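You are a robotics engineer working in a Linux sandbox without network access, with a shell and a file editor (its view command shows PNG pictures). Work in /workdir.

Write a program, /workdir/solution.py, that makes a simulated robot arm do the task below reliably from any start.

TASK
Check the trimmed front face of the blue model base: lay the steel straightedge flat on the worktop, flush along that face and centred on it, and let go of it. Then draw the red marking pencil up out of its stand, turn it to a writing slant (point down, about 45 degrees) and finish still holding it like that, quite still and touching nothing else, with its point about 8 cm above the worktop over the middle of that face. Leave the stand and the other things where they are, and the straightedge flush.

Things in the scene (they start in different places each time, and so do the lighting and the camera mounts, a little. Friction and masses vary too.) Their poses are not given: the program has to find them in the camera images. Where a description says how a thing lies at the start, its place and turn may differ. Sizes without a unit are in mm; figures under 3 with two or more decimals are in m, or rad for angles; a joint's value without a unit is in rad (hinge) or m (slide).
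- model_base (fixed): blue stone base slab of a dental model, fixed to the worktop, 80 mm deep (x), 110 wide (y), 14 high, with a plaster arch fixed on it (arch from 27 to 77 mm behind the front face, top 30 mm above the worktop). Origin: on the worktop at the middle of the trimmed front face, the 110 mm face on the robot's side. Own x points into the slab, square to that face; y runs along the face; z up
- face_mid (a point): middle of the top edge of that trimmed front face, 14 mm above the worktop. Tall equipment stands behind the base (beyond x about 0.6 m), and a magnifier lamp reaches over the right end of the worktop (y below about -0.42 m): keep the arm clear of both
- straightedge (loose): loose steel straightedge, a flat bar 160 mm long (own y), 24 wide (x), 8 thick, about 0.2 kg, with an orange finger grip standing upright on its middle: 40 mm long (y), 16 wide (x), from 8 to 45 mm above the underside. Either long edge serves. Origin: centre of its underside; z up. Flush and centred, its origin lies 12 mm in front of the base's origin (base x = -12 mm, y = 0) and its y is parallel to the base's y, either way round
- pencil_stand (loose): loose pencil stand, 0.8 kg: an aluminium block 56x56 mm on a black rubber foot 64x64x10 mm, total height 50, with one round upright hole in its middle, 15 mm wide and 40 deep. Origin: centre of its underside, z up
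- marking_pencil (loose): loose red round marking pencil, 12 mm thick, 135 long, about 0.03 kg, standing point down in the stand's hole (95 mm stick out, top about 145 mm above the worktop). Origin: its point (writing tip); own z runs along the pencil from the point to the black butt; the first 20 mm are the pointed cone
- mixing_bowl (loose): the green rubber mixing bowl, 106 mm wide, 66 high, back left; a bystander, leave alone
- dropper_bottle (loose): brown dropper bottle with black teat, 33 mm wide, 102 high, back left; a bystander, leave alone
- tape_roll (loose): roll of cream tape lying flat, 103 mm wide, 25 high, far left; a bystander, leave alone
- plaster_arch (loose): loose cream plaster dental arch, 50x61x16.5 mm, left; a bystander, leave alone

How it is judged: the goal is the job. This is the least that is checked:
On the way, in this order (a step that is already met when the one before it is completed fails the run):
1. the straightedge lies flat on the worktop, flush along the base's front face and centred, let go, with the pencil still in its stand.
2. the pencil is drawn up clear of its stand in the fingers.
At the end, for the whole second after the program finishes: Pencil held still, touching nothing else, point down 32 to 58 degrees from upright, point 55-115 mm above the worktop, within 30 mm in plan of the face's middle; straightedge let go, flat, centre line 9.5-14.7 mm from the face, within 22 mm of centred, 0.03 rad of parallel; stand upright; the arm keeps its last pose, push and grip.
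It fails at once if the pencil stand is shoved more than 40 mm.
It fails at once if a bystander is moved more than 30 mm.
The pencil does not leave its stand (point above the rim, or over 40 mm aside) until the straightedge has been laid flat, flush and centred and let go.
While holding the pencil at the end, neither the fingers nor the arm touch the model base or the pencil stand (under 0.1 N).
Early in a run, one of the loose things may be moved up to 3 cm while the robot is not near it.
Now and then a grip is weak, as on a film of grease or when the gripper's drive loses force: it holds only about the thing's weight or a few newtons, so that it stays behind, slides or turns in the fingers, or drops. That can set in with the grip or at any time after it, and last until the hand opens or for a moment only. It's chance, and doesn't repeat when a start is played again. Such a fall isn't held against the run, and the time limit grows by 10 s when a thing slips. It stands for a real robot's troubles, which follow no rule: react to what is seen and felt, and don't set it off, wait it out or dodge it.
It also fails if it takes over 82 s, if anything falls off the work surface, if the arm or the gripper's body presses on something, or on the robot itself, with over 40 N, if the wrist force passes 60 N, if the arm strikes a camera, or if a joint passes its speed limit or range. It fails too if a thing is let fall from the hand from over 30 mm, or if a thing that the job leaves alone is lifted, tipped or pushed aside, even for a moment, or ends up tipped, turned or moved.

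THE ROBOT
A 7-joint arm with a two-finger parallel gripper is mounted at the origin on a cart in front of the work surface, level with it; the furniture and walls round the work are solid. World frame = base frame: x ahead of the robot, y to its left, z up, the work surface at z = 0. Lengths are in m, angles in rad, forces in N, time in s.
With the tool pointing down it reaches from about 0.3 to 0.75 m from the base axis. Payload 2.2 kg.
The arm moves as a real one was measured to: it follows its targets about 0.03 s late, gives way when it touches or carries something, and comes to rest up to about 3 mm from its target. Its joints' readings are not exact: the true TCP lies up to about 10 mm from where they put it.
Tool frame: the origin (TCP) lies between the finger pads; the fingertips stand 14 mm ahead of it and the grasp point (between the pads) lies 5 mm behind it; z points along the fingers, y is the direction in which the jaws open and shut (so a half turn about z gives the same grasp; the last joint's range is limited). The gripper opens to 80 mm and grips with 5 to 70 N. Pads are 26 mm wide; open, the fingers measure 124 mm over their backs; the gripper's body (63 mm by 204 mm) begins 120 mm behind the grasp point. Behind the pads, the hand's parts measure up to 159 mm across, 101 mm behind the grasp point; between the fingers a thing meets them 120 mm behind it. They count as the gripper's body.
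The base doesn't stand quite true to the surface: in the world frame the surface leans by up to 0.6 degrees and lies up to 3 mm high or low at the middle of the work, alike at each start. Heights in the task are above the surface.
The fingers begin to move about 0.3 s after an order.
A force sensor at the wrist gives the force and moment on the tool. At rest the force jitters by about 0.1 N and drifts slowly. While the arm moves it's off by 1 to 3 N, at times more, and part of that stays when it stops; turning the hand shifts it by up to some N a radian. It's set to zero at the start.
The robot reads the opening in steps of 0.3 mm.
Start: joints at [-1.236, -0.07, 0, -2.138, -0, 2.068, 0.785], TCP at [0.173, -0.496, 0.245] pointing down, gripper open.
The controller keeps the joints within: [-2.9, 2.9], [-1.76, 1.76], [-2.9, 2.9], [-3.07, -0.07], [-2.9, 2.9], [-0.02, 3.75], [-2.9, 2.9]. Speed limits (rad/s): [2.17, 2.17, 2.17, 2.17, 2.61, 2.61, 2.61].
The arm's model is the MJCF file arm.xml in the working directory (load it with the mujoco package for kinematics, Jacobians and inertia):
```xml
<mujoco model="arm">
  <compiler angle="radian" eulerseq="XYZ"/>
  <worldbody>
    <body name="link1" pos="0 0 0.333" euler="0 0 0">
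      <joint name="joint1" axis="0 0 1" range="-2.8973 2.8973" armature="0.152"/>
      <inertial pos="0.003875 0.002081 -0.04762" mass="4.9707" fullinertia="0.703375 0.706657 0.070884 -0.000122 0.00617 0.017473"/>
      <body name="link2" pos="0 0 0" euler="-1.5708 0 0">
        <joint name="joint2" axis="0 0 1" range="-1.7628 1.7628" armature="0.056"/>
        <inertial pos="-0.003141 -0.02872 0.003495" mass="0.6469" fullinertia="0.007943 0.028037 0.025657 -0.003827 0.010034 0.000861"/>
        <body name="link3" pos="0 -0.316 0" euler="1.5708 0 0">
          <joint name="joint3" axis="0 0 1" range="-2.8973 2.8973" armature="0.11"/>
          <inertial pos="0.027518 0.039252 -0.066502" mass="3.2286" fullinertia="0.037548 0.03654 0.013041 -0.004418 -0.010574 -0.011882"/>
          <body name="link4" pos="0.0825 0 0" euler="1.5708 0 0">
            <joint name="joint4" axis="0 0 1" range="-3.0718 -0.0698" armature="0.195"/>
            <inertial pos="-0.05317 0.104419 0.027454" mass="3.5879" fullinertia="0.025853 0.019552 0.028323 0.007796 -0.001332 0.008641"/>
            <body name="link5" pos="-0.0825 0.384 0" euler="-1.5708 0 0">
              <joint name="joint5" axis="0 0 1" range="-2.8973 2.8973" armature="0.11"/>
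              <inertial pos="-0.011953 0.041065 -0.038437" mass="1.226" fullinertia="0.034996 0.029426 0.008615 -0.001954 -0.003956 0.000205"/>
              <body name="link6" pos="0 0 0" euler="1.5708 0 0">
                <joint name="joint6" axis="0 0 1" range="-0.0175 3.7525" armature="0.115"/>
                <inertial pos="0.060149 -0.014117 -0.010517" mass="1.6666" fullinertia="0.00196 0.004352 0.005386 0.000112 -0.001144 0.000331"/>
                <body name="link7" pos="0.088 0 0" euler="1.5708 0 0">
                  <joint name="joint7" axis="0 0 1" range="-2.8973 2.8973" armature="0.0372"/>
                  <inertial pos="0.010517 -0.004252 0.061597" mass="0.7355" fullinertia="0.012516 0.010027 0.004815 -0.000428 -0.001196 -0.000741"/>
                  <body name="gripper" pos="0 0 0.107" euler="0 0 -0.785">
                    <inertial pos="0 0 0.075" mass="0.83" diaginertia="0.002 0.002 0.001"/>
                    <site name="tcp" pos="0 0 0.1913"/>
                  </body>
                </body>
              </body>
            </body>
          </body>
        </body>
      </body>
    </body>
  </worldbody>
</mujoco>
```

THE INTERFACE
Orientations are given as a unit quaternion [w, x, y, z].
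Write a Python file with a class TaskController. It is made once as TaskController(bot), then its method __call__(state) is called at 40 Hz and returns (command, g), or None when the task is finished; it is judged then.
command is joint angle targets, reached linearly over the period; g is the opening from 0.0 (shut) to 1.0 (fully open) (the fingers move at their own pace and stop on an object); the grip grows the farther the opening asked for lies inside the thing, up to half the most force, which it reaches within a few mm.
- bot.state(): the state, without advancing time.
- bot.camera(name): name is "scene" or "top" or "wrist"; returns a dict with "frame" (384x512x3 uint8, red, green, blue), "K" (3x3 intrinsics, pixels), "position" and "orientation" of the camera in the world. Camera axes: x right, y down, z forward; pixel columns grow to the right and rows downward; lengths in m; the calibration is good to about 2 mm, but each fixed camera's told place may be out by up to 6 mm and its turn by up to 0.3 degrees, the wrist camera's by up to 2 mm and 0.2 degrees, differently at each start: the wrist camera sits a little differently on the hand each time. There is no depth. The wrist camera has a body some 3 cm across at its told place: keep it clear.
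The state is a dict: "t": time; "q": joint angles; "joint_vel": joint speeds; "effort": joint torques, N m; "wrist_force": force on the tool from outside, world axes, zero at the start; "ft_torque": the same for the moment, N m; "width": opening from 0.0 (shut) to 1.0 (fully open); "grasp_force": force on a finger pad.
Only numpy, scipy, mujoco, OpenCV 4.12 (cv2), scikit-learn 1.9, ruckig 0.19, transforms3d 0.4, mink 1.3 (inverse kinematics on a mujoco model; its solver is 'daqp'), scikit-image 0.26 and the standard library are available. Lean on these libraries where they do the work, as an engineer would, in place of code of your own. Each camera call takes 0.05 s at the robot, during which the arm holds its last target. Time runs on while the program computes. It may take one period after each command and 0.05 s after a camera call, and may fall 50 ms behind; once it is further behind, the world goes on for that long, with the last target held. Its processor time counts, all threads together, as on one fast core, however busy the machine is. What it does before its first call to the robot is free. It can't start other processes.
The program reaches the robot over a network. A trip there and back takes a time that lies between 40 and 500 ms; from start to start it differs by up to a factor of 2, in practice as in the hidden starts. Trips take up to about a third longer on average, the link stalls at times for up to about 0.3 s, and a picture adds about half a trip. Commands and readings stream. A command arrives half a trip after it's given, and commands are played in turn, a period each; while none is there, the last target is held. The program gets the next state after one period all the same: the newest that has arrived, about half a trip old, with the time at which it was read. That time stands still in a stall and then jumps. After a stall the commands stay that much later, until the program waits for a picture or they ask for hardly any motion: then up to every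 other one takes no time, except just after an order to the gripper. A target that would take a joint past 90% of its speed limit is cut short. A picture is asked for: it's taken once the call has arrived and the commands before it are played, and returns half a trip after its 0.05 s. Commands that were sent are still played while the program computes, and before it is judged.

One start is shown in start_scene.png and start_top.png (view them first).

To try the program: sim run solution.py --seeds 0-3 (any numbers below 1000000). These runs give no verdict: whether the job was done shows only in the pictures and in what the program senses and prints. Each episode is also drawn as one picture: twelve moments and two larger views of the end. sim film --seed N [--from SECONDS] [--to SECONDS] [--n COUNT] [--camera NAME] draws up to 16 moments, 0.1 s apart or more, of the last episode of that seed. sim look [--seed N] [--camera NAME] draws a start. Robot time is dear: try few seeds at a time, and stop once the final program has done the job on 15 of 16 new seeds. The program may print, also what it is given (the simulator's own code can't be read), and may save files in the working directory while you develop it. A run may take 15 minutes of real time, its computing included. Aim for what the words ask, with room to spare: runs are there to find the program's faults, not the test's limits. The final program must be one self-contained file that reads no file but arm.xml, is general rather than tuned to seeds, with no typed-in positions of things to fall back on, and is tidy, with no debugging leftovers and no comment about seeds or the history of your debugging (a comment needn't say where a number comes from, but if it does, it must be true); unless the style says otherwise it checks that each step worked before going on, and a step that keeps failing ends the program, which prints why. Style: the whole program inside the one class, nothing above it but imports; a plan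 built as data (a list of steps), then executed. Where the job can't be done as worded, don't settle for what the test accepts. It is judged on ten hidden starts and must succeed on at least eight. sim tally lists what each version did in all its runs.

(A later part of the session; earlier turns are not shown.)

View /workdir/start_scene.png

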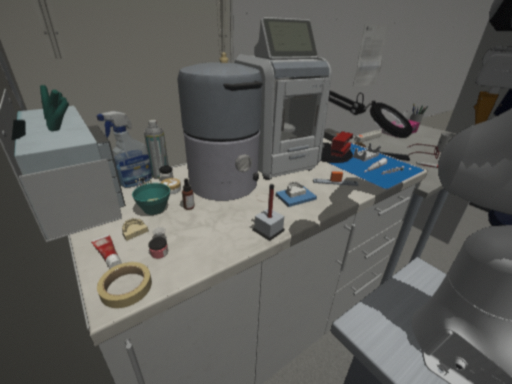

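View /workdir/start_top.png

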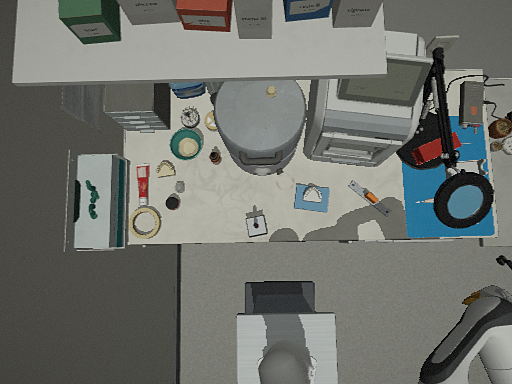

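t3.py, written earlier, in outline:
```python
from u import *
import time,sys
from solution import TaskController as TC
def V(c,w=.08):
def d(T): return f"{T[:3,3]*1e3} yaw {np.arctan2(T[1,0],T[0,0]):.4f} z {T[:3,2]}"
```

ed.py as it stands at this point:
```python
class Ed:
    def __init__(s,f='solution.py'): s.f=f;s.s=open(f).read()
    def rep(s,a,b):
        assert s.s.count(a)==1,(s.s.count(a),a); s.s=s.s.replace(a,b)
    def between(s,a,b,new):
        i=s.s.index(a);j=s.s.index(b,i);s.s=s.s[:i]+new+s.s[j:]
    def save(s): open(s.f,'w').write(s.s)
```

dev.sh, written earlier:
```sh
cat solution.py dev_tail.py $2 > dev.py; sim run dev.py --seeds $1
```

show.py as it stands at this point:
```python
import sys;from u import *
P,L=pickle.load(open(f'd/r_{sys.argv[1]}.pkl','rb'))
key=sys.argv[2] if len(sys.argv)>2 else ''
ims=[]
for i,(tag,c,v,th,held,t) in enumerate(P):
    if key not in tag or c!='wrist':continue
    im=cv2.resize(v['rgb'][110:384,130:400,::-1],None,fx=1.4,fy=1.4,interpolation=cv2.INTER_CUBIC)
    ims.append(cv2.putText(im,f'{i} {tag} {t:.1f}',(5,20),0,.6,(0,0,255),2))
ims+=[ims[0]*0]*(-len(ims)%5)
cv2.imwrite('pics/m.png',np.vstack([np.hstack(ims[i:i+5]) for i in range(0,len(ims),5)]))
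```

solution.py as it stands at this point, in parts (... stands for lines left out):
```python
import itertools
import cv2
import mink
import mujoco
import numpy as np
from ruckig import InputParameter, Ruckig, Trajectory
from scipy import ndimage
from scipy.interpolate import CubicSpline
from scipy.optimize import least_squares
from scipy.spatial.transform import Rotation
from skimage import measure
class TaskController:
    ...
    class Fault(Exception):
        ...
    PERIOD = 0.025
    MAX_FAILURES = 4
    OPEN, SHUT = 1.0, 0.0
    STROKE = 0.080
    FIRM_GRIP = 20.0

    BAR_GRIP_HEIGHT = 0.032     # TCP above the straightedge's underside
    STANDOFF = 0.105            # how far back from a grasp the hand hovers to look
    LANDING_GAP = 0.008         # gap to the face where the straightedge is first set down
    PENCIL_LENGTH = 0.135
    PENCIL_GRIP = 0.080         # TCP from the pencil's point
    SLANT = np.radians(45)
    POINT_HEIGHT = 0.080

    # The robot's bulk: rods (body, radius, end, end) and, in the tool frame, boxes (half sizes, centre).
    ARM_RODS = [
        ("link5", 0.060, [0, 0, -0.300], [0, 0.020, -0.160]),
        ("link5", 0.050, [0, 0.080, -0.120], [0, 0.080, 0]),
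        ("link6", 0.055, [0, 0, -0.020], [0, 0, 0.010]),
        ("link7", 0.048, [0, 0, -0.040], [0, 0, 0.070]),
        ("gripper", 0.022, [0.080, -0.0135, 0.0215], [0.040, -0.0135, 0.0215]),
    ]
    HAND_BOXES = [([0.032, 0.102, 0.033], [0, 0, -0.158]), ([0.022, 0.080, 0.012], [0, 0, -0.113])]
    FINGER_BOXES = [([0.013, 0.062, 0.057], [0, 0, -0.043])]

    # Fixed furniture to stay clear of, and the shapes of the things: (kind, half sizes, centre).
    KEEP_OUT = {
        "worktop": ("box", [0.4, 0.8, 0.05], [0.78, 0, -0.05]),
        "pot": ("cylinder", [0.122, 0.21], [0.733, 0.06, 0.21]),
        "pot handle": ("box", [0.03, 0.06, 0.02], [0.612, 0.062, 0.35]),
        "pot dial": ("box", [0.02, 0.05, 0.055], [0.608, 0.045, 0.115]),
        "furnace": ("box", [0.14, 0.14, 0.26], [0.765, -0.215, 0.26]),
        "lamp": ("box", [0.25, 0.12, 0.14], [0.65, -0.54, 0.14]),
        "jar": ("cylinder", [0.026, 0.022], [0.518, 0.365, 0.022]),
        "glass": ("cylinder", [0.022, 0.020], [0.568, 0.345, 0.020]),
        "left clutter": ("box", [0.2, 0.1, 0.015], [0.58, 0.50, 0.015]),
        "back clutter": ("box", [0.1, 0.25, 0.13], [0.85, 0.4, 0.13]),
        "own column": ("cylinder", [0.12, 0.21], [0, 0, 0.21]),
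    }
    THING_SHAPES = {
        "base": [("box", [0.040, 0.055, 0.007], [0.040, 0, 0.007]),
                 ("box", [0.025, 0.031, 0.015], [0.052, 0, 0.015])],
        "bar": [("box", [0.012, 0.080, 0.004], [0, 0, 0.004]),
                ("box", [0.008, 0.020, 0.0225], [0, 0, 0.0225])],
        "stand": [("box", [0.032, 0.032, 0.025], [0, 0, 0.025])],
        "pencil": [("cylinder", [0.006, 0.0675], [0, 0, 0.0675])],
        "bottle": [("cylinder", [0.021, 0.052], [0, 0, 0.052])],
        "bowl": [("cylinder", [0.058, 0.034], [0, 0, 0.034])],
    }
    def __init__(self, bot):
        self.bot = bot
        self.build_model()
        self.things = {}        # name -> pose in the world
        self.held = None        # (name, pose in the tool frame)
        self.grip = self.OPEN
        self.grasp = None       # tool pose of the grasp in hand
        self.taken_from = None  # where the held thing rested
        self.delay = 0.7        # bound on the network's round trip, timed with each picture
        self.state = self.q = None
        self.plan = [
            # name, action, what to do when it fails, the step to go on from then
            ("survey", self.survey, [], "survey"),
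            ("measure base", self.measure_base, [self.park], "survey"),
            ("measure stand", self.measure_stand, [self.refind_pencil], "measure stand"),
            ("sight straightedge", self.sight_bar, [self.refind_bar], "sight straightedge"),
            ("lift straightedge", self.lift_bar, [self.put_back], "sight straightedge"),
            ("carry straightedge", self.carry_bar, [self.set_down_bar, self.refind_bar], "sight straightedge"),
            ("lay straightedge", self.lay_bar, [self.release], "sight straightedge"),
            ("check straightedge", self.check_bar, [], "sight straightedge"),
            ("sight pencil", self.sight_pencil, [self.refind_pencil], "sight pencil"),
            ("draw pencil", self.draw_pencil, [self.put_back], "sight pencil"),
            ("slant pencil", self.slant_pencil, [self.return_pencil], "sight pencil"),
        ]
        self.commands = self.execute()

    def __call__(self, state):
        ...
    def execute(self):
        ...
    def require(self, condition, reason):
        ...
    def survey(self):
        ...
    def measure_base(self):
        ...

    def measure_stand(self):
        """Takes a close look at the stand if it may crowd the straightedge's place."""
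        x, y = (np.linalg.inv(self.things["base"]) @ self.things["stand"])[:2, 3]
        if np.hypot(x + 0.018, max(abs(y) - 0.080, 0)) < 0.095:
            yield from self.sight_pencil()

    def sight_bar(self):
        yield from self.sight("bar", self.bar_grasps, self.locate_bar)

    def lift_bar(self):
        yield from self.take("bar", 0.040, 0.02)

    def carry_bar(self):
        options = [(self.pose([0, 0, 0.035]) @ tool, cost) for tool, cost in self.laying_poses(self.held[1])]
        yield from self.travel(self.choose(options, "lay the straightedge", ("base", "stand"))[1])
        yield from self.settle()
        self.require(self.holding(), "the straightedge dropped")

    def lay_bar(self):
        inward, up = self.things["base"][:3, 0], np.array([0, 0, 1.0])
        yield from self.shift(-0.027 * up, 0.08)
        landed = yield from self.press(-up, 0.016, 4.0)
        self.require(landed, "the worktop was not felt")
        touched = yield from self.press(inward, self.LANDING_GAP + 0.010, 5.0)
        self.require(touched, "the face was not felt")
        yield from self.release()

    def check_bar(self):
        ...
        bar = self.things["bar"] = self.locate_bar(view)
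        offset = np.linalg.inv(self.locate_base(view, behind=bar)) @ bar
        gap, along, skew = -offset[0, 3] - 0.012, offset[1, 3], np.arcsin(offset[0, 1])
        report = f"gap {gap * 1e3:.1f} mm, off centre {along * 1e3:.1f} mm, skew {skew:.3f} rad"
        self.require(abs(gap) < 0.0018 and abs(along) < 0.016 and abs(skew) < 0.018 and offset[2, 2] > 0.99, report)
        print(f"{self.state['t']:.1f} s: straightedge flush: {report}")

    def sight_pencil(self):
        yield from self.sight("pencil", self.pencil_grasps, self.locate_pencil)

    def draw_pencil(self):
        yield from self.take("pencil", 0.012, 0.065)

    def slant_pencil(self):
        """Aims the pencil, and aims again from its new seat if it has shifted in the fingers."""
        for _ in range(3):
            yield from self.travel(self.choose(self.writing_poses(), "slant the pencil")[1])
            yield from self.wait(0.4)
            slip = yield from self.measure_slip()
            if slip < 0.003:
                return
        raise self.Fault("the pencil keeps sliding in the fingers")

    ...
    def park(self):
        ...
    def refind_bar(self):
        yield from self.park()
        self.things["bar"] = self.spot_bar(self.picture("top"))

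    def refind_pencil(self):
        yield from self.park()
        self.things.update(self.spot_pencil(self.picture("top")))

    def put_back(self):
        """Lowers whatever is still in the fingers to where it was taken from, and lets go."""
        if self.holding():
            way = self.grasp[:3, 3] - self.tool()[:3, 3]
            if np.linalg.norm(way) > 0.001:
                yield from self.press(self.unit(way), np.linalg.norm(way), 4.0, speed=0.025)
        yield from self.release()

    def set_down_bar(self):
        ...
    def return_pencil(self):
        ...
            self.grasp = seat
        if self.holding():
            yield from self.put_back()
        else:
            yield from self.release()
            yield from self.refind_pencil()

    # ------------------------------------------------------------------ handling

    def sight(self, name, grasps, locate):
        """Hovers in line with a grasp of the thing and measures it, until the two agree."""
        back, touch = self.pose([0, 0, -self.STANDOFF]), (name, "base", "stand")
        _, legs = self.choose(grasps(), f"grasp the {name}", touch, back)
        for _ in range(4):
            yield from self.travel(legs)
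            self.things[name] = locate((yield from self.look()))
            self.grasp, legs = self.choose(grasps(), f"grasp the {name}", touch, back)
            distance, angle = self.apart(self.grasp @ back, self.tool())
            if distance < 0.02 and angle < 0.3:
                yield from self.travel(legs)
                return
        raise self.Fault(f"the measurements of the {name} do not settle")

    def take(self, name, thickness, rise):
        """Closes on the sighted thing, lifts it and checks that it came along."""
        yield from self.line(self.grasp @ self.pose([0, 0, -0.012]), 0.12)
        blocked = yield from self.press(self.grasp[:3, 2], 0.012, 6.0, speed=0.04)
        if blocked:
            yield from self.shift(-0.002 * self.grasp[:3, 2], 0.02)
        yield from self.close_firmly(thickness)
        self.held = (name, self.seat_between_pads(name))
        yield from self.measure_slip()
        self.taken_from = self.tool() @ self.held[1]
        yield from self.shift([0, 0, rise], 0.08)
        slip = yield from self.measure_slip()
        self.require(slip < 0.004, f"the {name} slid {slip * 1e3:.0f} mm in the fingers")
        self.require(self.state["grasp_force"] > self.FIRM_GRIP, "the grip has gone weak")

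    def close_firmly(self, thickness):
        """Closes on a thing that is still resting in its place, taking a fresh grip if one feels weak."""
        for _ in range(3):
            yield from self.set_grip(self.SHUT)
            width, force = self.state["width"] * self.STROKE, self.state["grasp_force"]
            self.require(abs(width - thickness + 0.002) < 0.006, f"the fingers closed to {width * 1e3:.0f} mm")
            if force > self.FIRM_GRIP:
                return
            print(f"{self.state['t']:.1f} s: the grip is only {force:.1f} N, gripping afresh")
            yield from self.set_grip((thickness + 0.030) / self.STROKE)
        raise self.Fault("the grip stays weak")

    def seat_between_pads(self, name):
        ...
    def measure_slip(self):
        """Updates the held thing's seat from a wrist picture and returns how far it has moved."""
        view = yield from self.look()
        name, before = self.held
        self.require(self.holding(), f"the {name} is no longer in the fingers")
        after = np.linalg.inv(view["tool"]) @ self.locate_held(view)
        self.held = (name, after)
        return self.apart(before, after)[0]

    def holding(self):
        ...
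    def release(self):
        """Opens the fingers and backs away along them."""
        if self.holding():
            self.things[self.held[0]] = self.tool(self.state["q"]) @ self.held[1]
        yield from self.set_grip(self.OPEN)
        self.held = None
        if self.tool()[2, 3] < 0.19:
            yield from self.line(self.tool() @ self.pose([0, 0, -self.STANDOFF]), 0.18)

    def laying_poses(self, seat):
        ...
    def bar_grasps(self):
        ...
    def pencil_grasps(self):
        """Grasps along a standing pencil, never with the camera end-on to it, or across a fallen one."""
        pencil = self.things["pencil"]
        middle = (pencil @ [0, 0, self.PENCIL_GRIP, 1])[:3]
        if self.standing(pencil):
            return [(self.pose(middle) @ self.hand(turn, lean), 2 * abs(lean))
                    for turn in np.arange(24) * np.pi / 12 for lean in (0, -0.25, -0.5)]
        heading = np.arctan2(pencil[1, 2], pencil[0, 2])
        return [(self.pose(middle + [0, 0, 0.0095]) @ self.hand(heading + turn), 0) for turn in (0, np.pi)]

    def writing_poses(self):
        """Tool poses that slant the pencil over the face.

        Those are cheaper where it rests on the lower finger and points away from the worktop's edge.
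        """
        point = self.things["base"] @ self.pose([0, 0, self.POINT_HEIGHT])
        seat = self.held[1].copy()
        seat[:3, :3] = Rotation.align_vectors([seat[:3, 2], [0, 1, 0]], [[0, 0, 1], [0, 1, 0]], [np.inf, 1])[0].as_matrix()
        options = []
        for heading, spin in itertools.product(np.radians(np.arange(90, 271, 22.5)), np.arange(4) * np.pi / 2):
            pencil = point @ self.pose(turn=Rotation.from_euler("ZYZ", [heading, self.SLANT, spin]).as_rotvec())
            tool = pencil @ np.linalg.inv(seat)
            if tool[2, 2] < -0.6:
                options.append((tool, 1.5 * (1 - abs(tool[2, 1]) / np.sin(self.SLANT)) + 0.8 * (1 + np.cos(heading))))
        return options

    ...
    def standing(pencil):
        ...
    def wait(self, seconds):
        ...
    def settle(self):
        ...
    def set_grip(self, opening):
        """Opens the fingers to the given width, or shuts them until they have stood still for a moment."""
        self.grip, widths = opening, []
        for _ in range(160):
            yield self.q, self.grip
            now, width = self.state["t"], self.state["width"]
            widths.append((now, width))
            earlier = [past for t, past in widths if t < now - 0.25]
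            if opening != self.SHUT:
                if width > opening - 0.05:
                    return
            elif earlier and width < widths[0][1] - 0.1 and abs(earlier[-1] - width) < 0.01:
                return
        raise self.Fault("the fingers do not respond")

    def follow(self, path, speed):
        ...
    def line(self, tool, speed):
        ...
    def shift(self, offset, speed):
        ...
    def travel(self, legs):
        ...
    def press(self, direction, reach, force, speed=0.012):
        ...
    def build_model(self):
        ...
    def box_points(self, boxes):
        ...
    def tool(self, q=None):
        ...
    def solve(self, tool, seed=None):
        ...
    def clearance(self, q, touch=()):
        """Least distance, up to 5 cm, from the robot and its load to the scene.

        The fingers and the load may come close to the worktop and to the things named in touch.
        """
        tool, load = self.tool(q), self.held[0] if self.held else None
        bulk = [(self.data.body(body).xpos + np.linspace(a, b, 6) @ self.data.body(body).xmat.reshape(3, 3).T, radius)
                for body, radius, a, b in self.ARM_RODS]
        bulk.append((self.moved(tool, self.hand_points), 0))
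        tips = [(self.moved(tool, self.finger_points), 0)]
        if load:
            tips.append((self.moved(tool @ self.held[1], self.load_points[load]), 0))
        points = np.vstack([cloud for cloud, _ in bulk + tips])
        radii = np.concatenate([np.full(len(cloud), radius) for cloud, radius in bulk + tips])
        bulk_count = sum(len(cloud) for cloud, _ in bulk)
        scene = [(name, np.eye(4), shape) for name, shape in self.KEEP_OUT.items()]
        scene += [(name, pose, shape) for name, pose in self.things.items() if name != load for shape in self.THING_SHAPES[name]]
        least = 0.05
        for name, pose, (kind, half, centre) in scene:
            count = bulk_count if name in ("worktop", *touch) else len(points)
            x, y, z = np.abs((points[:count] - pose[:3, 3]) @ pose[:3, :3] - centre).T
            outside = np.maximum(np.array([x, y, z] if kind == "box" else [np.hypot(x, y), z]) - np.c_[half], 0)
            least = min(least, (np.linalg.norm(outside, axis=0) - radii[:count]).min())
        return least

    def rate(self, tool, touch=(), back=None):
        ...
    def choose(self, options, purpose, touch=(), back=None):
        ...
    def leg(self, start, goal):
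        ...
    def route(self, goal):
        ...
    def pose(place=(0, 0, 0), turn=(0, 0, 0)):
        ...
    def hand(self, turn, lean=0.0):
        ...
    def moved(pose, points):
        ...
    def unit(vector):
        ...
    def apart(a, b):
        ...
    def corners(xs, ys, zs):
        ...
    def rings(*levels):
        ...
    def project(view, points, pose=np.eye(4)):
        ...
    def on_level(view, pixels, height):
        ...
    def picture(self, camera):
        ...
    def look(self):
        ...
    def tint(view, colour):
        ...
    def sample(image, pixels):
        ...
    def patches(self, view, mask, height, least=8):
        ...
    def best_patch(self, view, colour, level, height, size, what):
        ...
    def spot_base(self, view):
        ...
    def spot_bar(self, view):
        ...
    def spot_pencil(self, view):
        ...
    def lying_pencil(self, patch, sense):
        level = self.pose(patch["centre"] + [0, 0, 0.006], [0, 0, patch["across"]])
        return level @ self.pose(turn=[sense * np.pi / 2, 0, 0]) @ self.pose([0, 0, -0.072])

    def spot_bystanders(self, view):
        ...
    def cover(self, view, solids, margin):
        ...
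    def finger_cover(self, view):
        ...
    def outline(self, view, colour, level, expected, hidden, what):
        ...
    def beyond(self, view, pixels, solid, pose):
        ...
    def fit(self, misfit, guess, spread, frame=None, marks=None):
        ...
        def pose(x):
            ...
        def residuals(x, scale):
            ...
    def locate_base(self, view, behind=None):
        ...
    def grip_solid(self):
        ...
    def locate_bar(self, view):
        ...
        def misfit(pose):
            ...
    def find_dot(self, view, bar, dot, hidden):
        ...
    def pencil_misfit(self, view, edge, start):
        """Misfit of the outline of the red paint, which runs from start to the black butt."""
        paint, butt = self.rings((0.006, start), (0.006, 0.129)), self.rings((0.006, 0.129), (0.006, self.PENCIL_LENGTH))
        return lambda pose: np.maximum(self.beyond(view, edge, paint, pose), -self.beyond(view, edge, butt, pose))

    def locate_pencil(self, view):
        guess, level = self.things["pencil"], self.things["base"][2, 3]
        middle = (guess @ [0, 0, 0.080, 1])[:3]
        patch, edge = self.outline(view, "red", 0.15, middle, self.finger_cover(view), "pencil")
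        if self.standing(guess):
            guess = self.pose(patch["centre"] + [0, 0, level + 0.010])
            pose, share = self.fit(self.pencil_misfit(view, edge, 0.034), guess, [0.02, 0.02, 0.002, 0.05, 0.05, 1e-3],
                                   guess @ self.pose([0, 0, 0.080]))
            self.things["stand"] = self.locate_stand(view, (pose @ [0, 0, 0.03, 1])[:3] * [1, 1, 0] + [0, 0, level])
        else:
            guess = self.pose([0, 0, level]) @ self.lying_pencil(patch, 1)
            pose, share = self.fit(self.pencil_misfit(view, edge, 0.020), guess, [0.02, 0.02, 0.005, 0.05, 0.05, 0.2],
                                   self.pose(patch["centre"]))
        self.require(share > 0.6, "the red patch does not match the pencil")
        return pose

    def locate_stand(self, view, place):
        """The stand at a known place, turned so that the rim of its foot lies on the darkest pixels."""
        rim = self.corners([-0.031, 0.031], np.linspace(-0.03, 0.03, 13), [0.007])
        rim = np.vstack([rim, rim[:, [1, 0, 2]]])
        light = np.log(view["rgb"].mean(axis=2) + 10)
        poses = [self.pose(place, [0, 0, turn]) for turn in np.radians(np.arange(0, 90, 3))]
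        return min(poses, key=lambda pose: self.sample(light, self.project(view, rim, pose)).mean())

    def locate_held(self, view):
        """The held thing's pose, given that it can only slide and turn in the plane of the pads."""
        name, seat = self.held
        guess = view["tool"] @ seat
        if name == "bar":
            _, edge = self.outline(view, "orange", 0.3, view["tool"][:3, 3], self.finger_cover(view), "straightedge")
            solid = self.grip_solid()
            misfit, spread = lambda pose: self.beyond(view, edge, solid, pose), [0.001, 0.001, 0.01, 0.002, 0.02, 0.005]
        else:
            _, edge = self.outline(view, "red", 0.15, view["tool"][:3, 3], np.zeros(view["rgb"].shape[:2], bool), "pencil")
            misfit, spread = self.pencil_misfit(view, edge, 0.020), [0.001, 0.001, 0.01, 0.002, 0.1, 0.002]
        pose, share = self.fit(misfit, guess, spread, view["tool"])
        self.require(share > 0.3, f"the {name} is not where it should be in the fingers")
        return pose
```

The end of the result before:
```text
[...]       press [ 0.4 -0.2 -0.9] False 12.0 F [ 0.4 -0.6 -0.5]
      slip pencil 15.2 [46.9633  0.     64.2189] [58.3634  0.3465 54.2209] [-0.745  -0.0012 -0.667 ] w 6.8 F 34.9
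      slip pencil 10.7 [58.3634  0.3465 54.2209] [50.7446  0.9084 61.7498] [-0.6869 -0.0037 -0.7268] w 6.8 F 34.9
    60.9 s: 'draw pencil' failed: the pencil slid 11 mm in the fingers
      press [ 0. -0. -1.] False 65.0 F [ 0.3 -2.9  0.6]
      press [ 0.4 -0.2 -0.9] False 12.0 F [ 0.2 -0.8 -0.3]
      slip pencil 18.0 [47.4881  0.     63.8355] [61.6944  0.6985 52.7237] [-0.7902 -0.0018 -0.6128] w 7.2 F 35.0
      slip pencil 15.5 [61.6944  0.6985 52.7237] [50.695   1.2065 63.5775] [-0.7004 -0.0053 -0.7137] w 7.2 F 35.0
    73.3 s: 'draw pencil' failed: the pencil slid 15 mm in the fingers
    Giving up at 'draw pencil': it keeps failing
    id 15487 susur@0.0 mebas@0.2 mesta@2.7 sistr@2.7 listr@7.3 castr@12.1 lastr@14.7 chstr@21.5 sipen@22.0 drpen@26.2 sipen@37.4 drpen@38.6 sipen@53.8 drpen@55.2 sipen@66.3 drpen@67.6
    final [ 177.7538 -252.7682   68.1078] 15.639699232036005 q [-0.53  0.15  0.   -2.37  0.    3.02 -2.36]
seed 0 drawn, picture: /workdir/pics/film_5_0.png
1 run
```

```bash
cd /workdir; cat > t7.py <<'E'
import sys;from t3 import *
P,L=pickle.load(open(f'd/r_{sys.argv[1]}.pkl','rb'))
ims=[]
for i,(tag,c,v,th,held,t) in enumerate(P):
    if 'pencil' not in tag or c!='wrist':continue
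    im=cv2.resize(v['rgb'][150:350,220:340,::-1],None,fx=3,fy=3,interpolation=cv2.INTER_CUBIC)
    ims.append(cv2.putText(im,f'{i} {tag} {t:.1f}',(5,20),0,.6,(0,0,255),2))
ims=ims[:10];ims+=[ims[0]*0]*(-len(ims)%5)
cv2.imwrite('pics/m.png',np.vstack([np.hstack(ims[i:i+5]) for i in range(0,len(ims),5)]))
E
python t7.py 15487
```

View /workdir/pics/m.png

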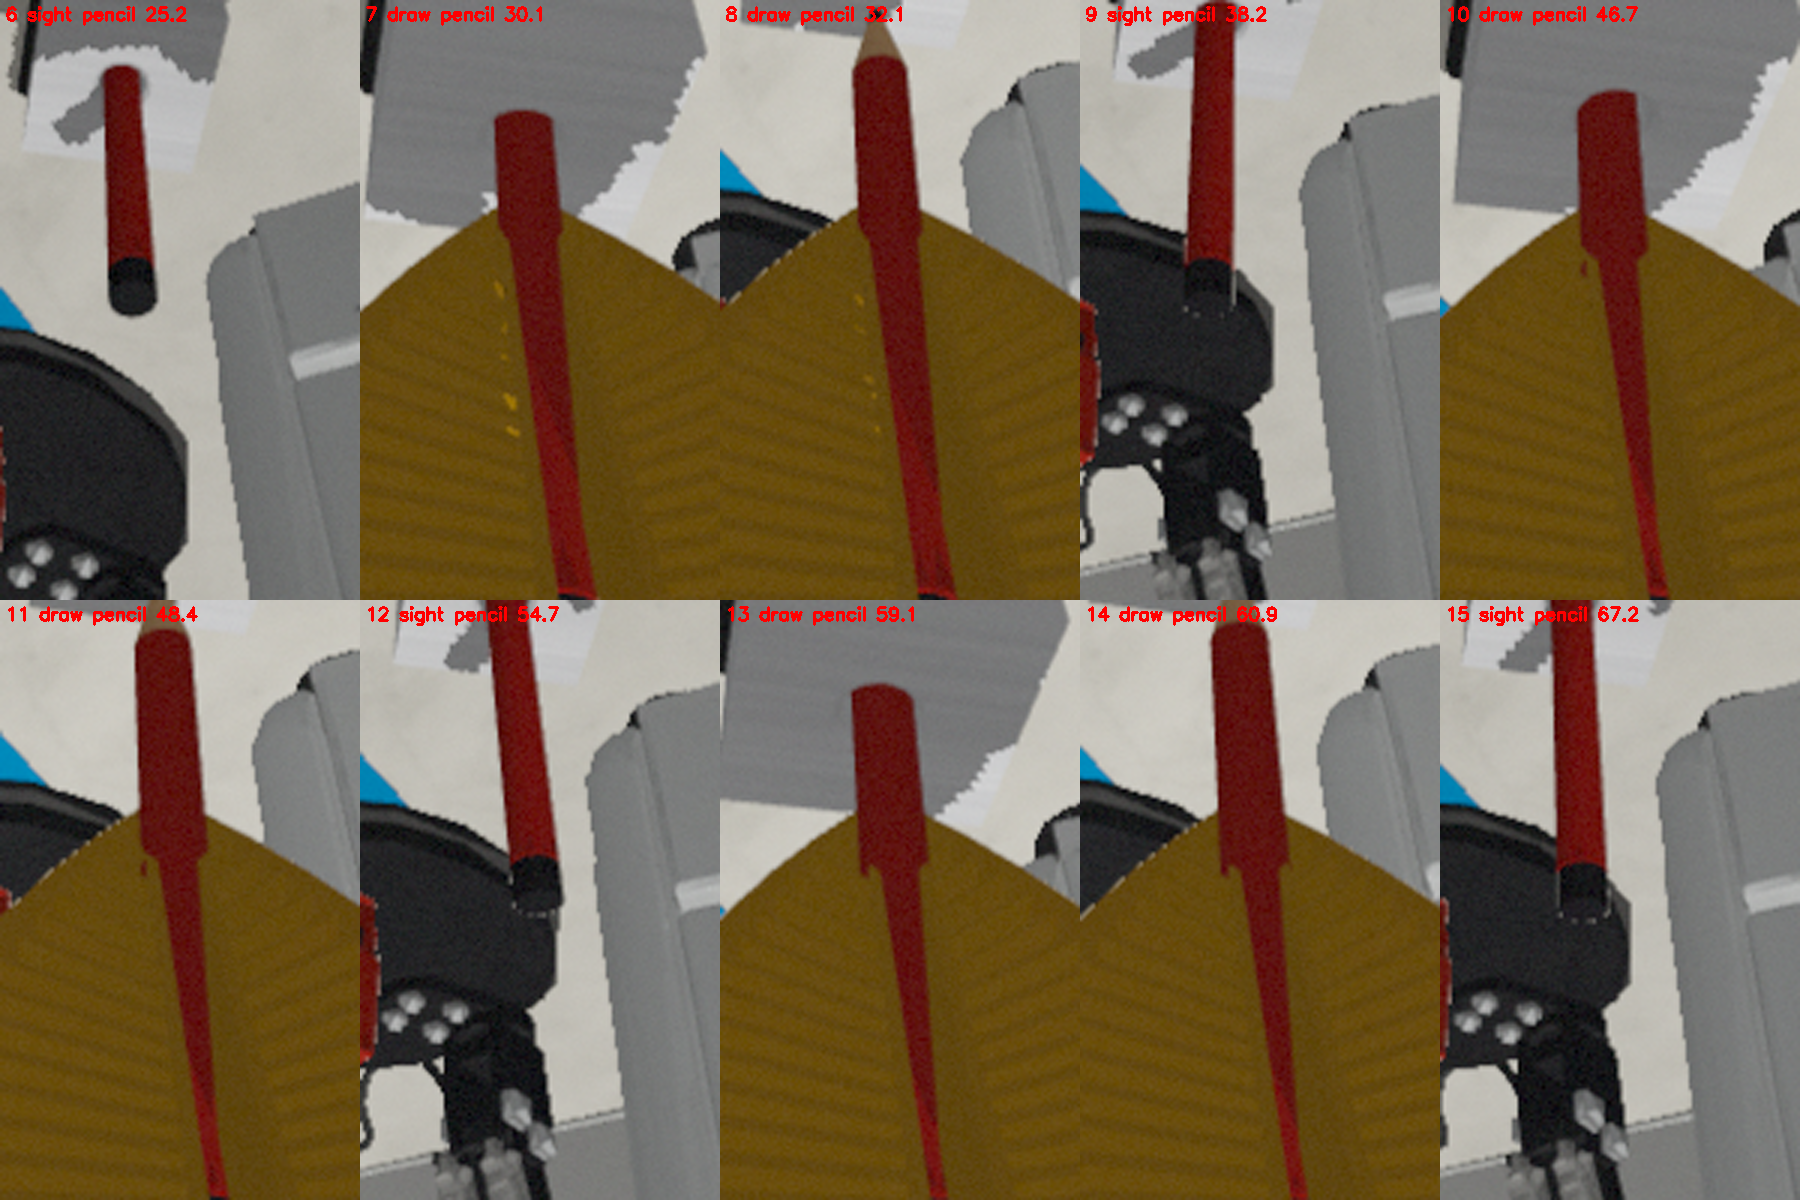

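```bash
cd /workdir; python - <<'E'
from ed import Ed
e=Ed()
e.rep('''    FINGER_BOXES = [([0.013, 0.062, 0.057], [0, 0, -0.043])]
''','''    FINGER_BOXES = [([0.013, 0.006, 0.017], [0, 0.006, -0.003]), ([0.013, 0.011, 0.040], [0, 0.011, -0.060])]
''')
e.rep('''        tips = [(self.moved(tool, self.finger_points), 0)]
''','''        finger = self.finger_points + [0, self.jaw / 2, 0]
        tips = [(self.moved(tool, finger * [1, side, 1]), 0) for side in (1, -1)]
''')
e.rep('''        self.grasp = None ''','''        self.jaw = self.STROKE  # the opening that moves are planned for
        self.grasp = None ''')
e.rep('''    PENCIL_LENGTH = 0.135
''','''    PENCIL_LENGTH = 0.135
    PAINT = (0.020, 0.128)      # where the red paint starts and ends, from the pencil's point
''')
e.rep('[self.set_down_bar, self.refind_bar]','[self.set_down_bar]')
e.between('    def sight_bar','    def lay_bar','''    def sight_bar(self):
        yield from self.sight("bar", self.bar_grasps, self.locate_bar, ("bar", "base"))

    def lift_bar(self):
        yield from self.take("bar", 0.040, 0.02, 0.005)

    def carry_bar(self):
        options = [(self.pose([0, 0, 0.035]) @ tool, cost) for tool, cost in self.laying_poses(self.held[1])]
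        yield from self.travel(self.choose(options, "lay the straightedge", ("base", "stand"))[1])
        slip = yield from self.measure_slip()
        self.require(slip < 0.003, f"the straightedge slid {slip * 1e3:.0f} mm in the fingers")

''')
e.rep('''        self.require(landed, "the worktop was not felt")''','''        self.require(landed and self.holding(), "the straightedge was not felt to land")''')
e.between('    def sight_pencil','    def slant_pencil','''    def sight_pencil(self):
        standing = self.standing(self.things["pencil"])
        self.jaw = self.STROKE if standing else 0.030
        yield from self.sight("pencil", self.pencil_grasps, self.locate_pencil, ("pencil", "stand") if standing else ("pencil",))

    def draw_pencil(self):
        yield from self.take("pencil", 0.012, 0.070, 0.016)

''')
e.rep('''            if slip < 0.003:
                return
''','''            if slip < 0.003:
                self.require(self.state["grasp_force"] > 1.0, "the fingers barely hold the pencil")
                return
''')
e.rep('''"""Aims the pencil, and aims again from its new seat if it has shifted in the fingers."""
        for _ in range(3):''','''"""Aims the pencil, and aims again from its new seat if it has shifted in the fingers."""
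        for _ in range(2):''')
e.between('    def put_back','    # ------------------------------------------------------------------ handling','''    def lower_to_grasp(self):
        way = self.grasp[:3, 3] - self.tool()[:3, 3]
        if self.holding() and np.linalg.norm(way) > 0.004:
            yield from self.press(self.unit(way), np.linalg.norm(way), 4.0, speed=0.03)

    def put_back(self):
        """Lowers whatever is still in the fingers to where it was just taken from, and lets go."""
        yield from self.lower_to_grasp()
        yield from self.release()

    def set_down_bar(self):
        if self.holding():
            yield from self.press(np.array([0, 0, -1.0]), self.tool()[2, 3] - 0.026, 4.0, speed=0.025)
        lost = not self.holding()
        yield from self.release()
        if lost:
            yield from self.refind_bar()

    def return_pencil(self):
        """Takes the pencil back to where it came from for a fresh grip, or looks for it if it has fallen."""
        if self.holding():
            self.grasp = self.taken_from @ np.linalg.inv(self.held[1])
            yield from self.travel(self.choose([(self.pose([0, 0, 0.060]) @ self.grasp, 0)], "return the pencil")[1])
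            yield from self.lower_to_grasp()
        lost = not self.holding()
        self.require(lost or self.apart(self.tool(), self.grasp)[0] < 0.025, "the pencil does not go back in its place")
        yield from self.release()
        if lost:
            yield from self.refind_pencil()

''')
e.rep('def sight(self, name, grasps, locate):','def sight(self, name, grasps, locate, touch):')
e.rep('back, touch = self.pose([0, 0, -self.STANDOFF]), (name, "base", "stand")','back = self.pose([0, 0, -self.STANDOFF])')
e.rep('''def take(self, name, thickness, rise):
        """Closes on the sighted thing, lifts it and checks that it came along."""
''','''def take(self, name, thickness, rise, play):
        """Closes on the sighted thing, lifts it and checks that it came along, to within the play."""
        yield from self.set_grip(self.jaw / self.STROKE)
''')
e.rep('''        yield from self.measure_slip()
        self.taken_from = self.tool() @ self.held[1]
''','''        self.jaw, self.grasp = thickness, self.tool()
''')
e.rep('self.require(slip < 0.004, f"the {name}','self.require(slip < play, f"the {name}')
e.rep('''"the grip has gone weak")
''','''"the grip has gone weak")
        self.taken_from = self.grasp @ self.held[1]
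''')
e.rep('if width > opening - 0.05:','if abs(width - opening) < 0.05:')
e.rep('(thickness + 0.030) / self.STROKE','(thickness + 0.018) / self.STROKE')
e.rep('''        after = np.linalg.inv(view["tool"]) @ self.locate_held(view)
''','''        after = self.bar_seat(view) if name == "bar" else self.pencil_seat(view)
''')
e.rep('''        yield from self.set_grip(self.OPEN)
        self.held = None
        if self.tool()[2, 3] < 0.19:
            yield from self.line(self.tool() @ self.pose([0, 0, -self.STANDOFF]), 0.18)
''','''        yield from self.set_grip(min(self.OPEN, self.state["width"] + 0.3))
        self.held = None
        if self.tool()[2, 3] < 0.14:
            yield from self.line(self.tool() @ self.pose([0, 0, -self.STANDOFF]), 0.18)
        yield from self.set_grip(self.OPEN)
        self.jaw = self.STROKE
''')
e.between('        pencil = self.things["pencil"]\n        middle','    def writing_poses','''        pencil = self.things["pencil"]
        if self.standing(pencil):
            middle = self.pose((pencil @ [0, 0, self.PENCIL_GRIP, 1])[:3])
            return [(middle @ self.hand(turn, lean), 3 * abs(lean))
                    for turn in np.arange(24) * np.pi / 12 for lean in (0, -0.25, -0.5)]
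        heading = np.arctan2(pencil[1, 2], pencil[0, 2])
        return [(self.pose((pencil @ [0, 0, along, 1])[:3] + [0, 0, 0.0085]) @ self.hand(heading + turn), 20 * abs(along - 0.075))
                for turn in (0, np.pi) for along in (0.075, 0.055, 0.095, 0.115)]

''')
e.rep('''self.rings((0.006, start), (0.006, 0.129)), self.rings((0.006, 0.129), (0.006, self.PENCIL_LENGTH))''','''(self.rings((0.006, low), (0.006, high))
                       for low, high in ((start, self.PAINT[1]), (self.PAINT[1], self.PENCIL_LENGTH)))''')
e.rep('''            guess = self.pose([0, 0, level]) @ self.lying_pencil(patch, 1)
            pose, share = self.fit(self.pencil_misfit(view, edge, 0.020), guess,''','''            butt = self.corners([0], [0], np.linspace(0.129, 0.135, 7))
            guess = min((self.pose([0, 0, level]) @ self.lying_pencil(patch, sense) for sense in (1, -1)),
                        key=lambda pose: self.sample(view["rgb"][..., 0], self.project(view, butt, pose)).min())
            pose, share = self.fit(self.pencil_misfit(view, edge, self.PAINT[0]), guess,''')
e.rep('self.pose([0, 0, -0.072])','self.pose([0, 0, -np.mean(self.PAINT)])')
i=e.s.index('    def locate_held')
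e.s=e.s[:i]+'''    def bar_seat(self, view):
        """The held straightedge's pose in the tool frame; it can only slip in the plane of the pads."""
        _, edge = self.outline(view, "orange", 0.3, view["tool"][:3, 3], self.finger_cover(view), "straightedge")
        solid = self.grip_solid()
        pose, share = self.fit(lambda pose: self.beyond(view, edge, solid, pose), view["tool"] @ self.held[1],
                               [0.001, 0.001, 0.01, 0.002, 0.02, 0.002], view["tool"])
        self.require(share > 0.5, "the straightedge is not where it should be in the fingers")
        return np.linalg.inv(view["tool"]) @ pose

    def pencil_seat(self, view):
        """The held pencil's pose in the tool frame, from the rows where its paint ends.

        The fingers hide its sides, but it can only slide along itself and turn between the pads.
        """
        seat = self.held[1]
        slot = self.cover(view, [(self.corners([-0.09, 0.09], [-0.007, 0.007], [-0.07, 0.1]), view["tool"])], 2)
        regions = measure.regionprops(measure.label(ndimage.binary_closing((self.tint(view, "red") > 0.15) & slot, np.ones((9, 1)))))
        pads = self.project(view, np.zeros(3), view["tool"])
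        regions = [region for region in regions if region.area > 80 and region.bbox[0] < pads[1] + 10]
        self.require(regions, "the pencil is not to be seen in the fingers")
        top, _, bottom, _ = max(regions, key=lambda region: region.area).bbox
        camera = (np.linalg.inv(view["tool"]) @ view["pose"])[:3, 3]

        def slipped(x):
            return self.pose(turn=[0, x[1], 0]) @ self.pose(x[0] * seat[:3, 2]) @ seat

        def residuals(x):
            pose = slipped(x)
            facing = self.unit(np.cross(pose[:3, 2], np.cross(camera - pose[:3, 3], pose[:3, 2])))
            ends = self.moved(pose, self.corners([0], [0], self.PAINT)) + 0.006 * facing
            rows = np.sort(self.project(view, ends, view["tool"])[:, 1]).clip(4, len(slot) - 4)
            return np.r_[rows - [top - 0.5, bottom - 0.5], x / [0.02, 0.1]]

        return slipped(least_squares(residuals, [0, 0], x_scale=[0.01, 0.1]).x)
'''
e.save()
E
cat > t8.py <<'E'
import sys;from t3 import *
P,L=pickle.load(open(f'd/r_{sys.argv[1]}.pkl','rb'))
for i,(tag,c,v,th,held,t) in enumerate(P):
    if held and held[0]=='pencil':
        if i%3==1: pred=held
        s.held=pred;v=dict(v,rgb=v['rgb'].astype(np.float32));T=s.pencil_seat(v);print(i,pred[1][:3,3],T[:3,3],T[:3,2])
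E
python t8.py 15487; sh dev.sh 0-2
```

```text
7 [0.0421 0.     0.0674] [0.0243 0.     0.0625] [-0.3551  0.     -0.9348]
8 [0.0421 0.     0.0674] [0.0402 0.     0.0614] [-0.5419  0.     -0.8404]
10 [0.0429 0.     0.0669] [0.0301 0.     0.0633] [-0.4237  0.     -0.9058]
11 [0.0429 0.     0.0669] [0.0484 0.     0.0585] [-0.6331  0.     -0.7741]
13 [0.047  0.     0.0642] [ 0.0321 -0.      0.0627] [-0.4479 -0.     -0.8941]
14 [0.047  0.     0.0642] [ 0.0516 -0.      0.0561] [-0.6711 -0.     -0.7414]
16 [0.0475 0.     0.0638] [ 0.0327 -0.      0.0635] [-0.4505 -0.     -0.8928]
17 [0.0475 0.     0.0638] [ 0.0512 -0.      0.0573] [-0.6604 -0.     -0.7509]
seed 0: ran (54.88 s, 1.09 s of it while the program computed)
  peaks (forces smoothed over 0.04 s; joint_speed as a share of its limit): {'wrist_N': 9.0, 'joint_speed': 0.75}
  printed:
      press [ 0.2 -0.  -1. ] False 12.0 F [-0.3 -0.1 -0.6]
      slip bar 1.8 [-7.6261  0.     30.0723] [-8.9092  0.0051 31.3247] [ 0.2721 -0.0002 -0.9623] w 37.2 F 35.0
      slip bar 0.1 [-8.9092  0.0051 31.3247] [-8.9599  0.0114 31.3751] [ 0.2731 -0.0004 -0.962 ] w 37.2 F 35.0
      press [-0. -0. -1.] True 8.0 F [-0.2 -0.3 -1.6]
      press [ 0.9 -0.3  0. ] False 18.0 F [-3.4  0.7  1.5]
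    20.7 s: 'lay straightedge' failed: the face was not felt
      press [-0.  0. -1.] False 12.0 F [-0.3  0.1 -0. ]
      slip bar 3.6 [-0.4     0.     31.1074] [-2.7993 -0.0026 33.7943] [ 0.0418  0.0001 -0.9991] w 37.2 F 35.0
      slip bar 0.5 [-2.7993 -0.0026 33.7943] [-2.8478 -0.0074 34.2597] [ 0.0428  0.0002 -0.9991] w 37.2 F 35.0
      press [-0. -0. -1.] True 5.7 F [-0.9  0.1  1.3]
      press [ 0.9 -0.3  0. ] True 8.6 F [-2.9  1.6  1. ]
    39.1 s: straightedge flush: gap 0.1 mm, off centre -0.1 mm, skew 0.000 rad
      press [ 0.4 -0.2 -0.9] False 12.0 F [-0.1 -1.4 -0. ]
      slip pencil 5.6 [42.3929  0.     67.1062] [40.9397 -0.     61.6605] [-0.5489 -0.     -0.8359] w 7.5 F 35.0
      slip pencil 5.7 [40.9397 -0.     61.6605] [44.8782  0.     65.7369] [-0.5599 -0.     -0.8285] w 7.5 F 35.0
      slip pencil 1.0 [44.8782  0.     65.7369] [43.9637 -0.     66.0392] [-0.5502 -0.     -0.835 ] w 7.5 F 35.0
    53.5 s: done
    id 15487 susur@0.0 mebas@0.2 mesta@2.7 sistr@2.7 listr@7.3 castr@11.8 lastr@14.6 sistr@23.3 listr@25.2 castr@29.9 lastr@31.3 chstr@38.6 sipen@39.1 drpen@43.2 slpen@48.5
    final [-0.4514 -0.4746 78.2896] 44.37299147606582 q [-0.13 -0.37 -0.01 -2.81  0.2   2.59  0.03]
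seed 1: ran (64.52 s, 1.72 s of it while the program computed)
  peaks (forces smoothed over 0.04 s; joint_speed as a share of its limit): {'wrist_N': 10.12, 'joint_speed': 0.57}
  printed:
      press [-0. -0. -1.] False 12.0 F [-0.1 -0.2 -0.4]
      slip bar 4.1 [-0.281   0.     31.0224] [-2.9968  0.0003 34.047 ] [ 0.0471 -0.     -0.9989] w 37.5 F 35.0
      slip bar 0.2 [-2.9968  0.0003 34.047 ] [-3.1499 -0.0055 34.1599] [ 0.0496  0.0002 -0.9988] w 37.5 F 35.0
      press [-0. -0. -1.] True 4.7 F [-1.3  0.7  3.4]
      press [ 1.   0.3 -0. ] True 9.7 F [-2.4 -1.3  2.4]
    20.3 s: 'check straightedge' failed: the orange patch does not match the straightedge
      press [-0. -0. -1.] False 12.0 F [0.2 0.3 0.1]
      slip bar 3.8 [-0.0764  0.     31.0449] [-2.8982  0.0055 33.5298] [ 0.0486 -0.0002 -0.9988] w 37.5 F 35.0
      slip bar 0.2 [-2.8982  0.0055 33.5298] [-3.0178  0.0064 33.6543] [ 0.0506 -0.0002 -0.9987] w 37.5 F 35.0
      press [-0. -0. -1.] True 4.3 F [-0.8  0.6  3. ]
      press [ 1.   0.3 -0. ] True 9.7 F [-2.5 -1.2  2.4]
    34.4 s: 'check straightedge' failed: the orange patch does not match the straightedge
      press [-0. -0. -1.] False 12.0 F [ 0.2  0.1 -0.1]
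      slip bar 3.7 [-0.0584  0.     31.0401] [-2.8433  0.0064 33.4755] [ 0.048  -0.0002 -0.9988] w 37.5 F 35.0
      slip bar 0.3 [-2.8433  0.0064 33.4755] [-3.0153  0.0085 33.666 ] [ 0.0508 -0.0003 -0.9987] w 37.5 F 35.0
      press [-0. -0. -1.] True 4.4 F [-0.9  0.4  3.1]
      press [ 1.   0.3 -0. ] True 9.8 F [-2.3 -1.5  2.7]
    48.7 s: 'check straightedge' failed: the orange patch does not match the straightedge
      press [-0. -0. -1.] False 12.0 F [-0.7 -0.  -0.5]
      slip bar 4.5 [ 0.0457  0.     31.0231] [-3.2124  0.013  34.1823] [ 0.0566 -0.0005 -0.9984] w 37.5 F 35.0
      slip bar 0.5 [-3.2124  0.013  34.1823] [-3.0327  0.0231 33.6888] [ 0.0535 -0.0008 -0.9986] w 37.5 F 35.0
      press [-0. -0. -1.] True 5.0 F [-1.1  0.6  3.9]
      press [ 1.   0.3 -0. ] True 9.6 F [-2.7 -1.   2.7]
    63.0 s: 'check straightedge' failed: the orange patch does not match the straightedge
    Giving up at 'check straightedge': it keeps failing
    id 8389 susur@0.0 mebas@0.2 mesta@2.6 sistr@2.6 listr@5.5 castr@9.7 lastr@13.1 chstr@19.8 sistr@20.3 listr@21.7 castr@25.9 lastr@27.3 chstr@34.0 sistr@34.4 listr@35.9 castr@40.2 lastr@41.5 chstr@48.3 sistr@48.7 listr@50.2 castr@54.4 lastr@55.8 chstr@62.6
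seed 2: ran (36.27 s, 1.26 s of it while the program computed)
  peaks (forces smoothed over 0.04 s; joint_speed as a share of its limit): {'wrist_N': 17.17, 'joint_speed': 0.72}
  printed:
      press [ 0.2  0.1 -1. ] False 12.0 F [-0.  -0.2 -0.4]
      slip bar 2.7 [-7.5543  0.     30.1371] [-9.4235  0.006  32.067 ] [ 0.285  -0.0002 -0.9585] w 37.5 F 35.0
      slip bar 0.2 [-9.4235  0.006  32.067 ] [-9.442   0.0098 32.2276] [ 0.2854 -0.0003 -0.9584] w 37.5 F 35.0
      press [-0. -0. -1.] True 7.3 F [-1.2 -0.2  3.7]
      press [ 1.  -0.3 -0. ] True 9.4 F [-3.8  1.6  3.6]
    21.9 s: straightedge flush: gap -0.2 mm, off centre -0.5 mm, skew 0.001 rad
      press [ 0.  0. -1.] False 12.0 F [ 0.7 -0.5 -0.4]
      slip pencil 3.1 [-1.8588  0.     78.987 ] [-0.514   0.     76.2052] [ 0.014   0.     -0.9999] w 9.2 F 35.0
      slip pencil 0.0 [-0.514   0.     76.2052] [-0.5143  0.     76.1725] [ 0.014   0.     -0.9999] w 9.2 F 35.0
    34.9 s: done
    id 44880 susur@0.0 mebas@0.3 mesta@2.7 sistr@2.7 listr@6.3 castr@10.5 lastr@14.5 chstr@21.5 sipen@21.9 drpen@26.7 slpen@32.0
    final [-0.1265  1.0662 78.7953] 44.805885345194426 q [ 0.38 -0.04 -0.08 -2.57 -1.16  2.27 -1.64]
seed 0 drawn, picture: /workdir/pics/film_8_0.png
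seed 1 drawn, picture: /workdir/pics/film_8_1.png
seed 2 drawn, picture: /workdir/pics/film_8_2.png
3 run
```

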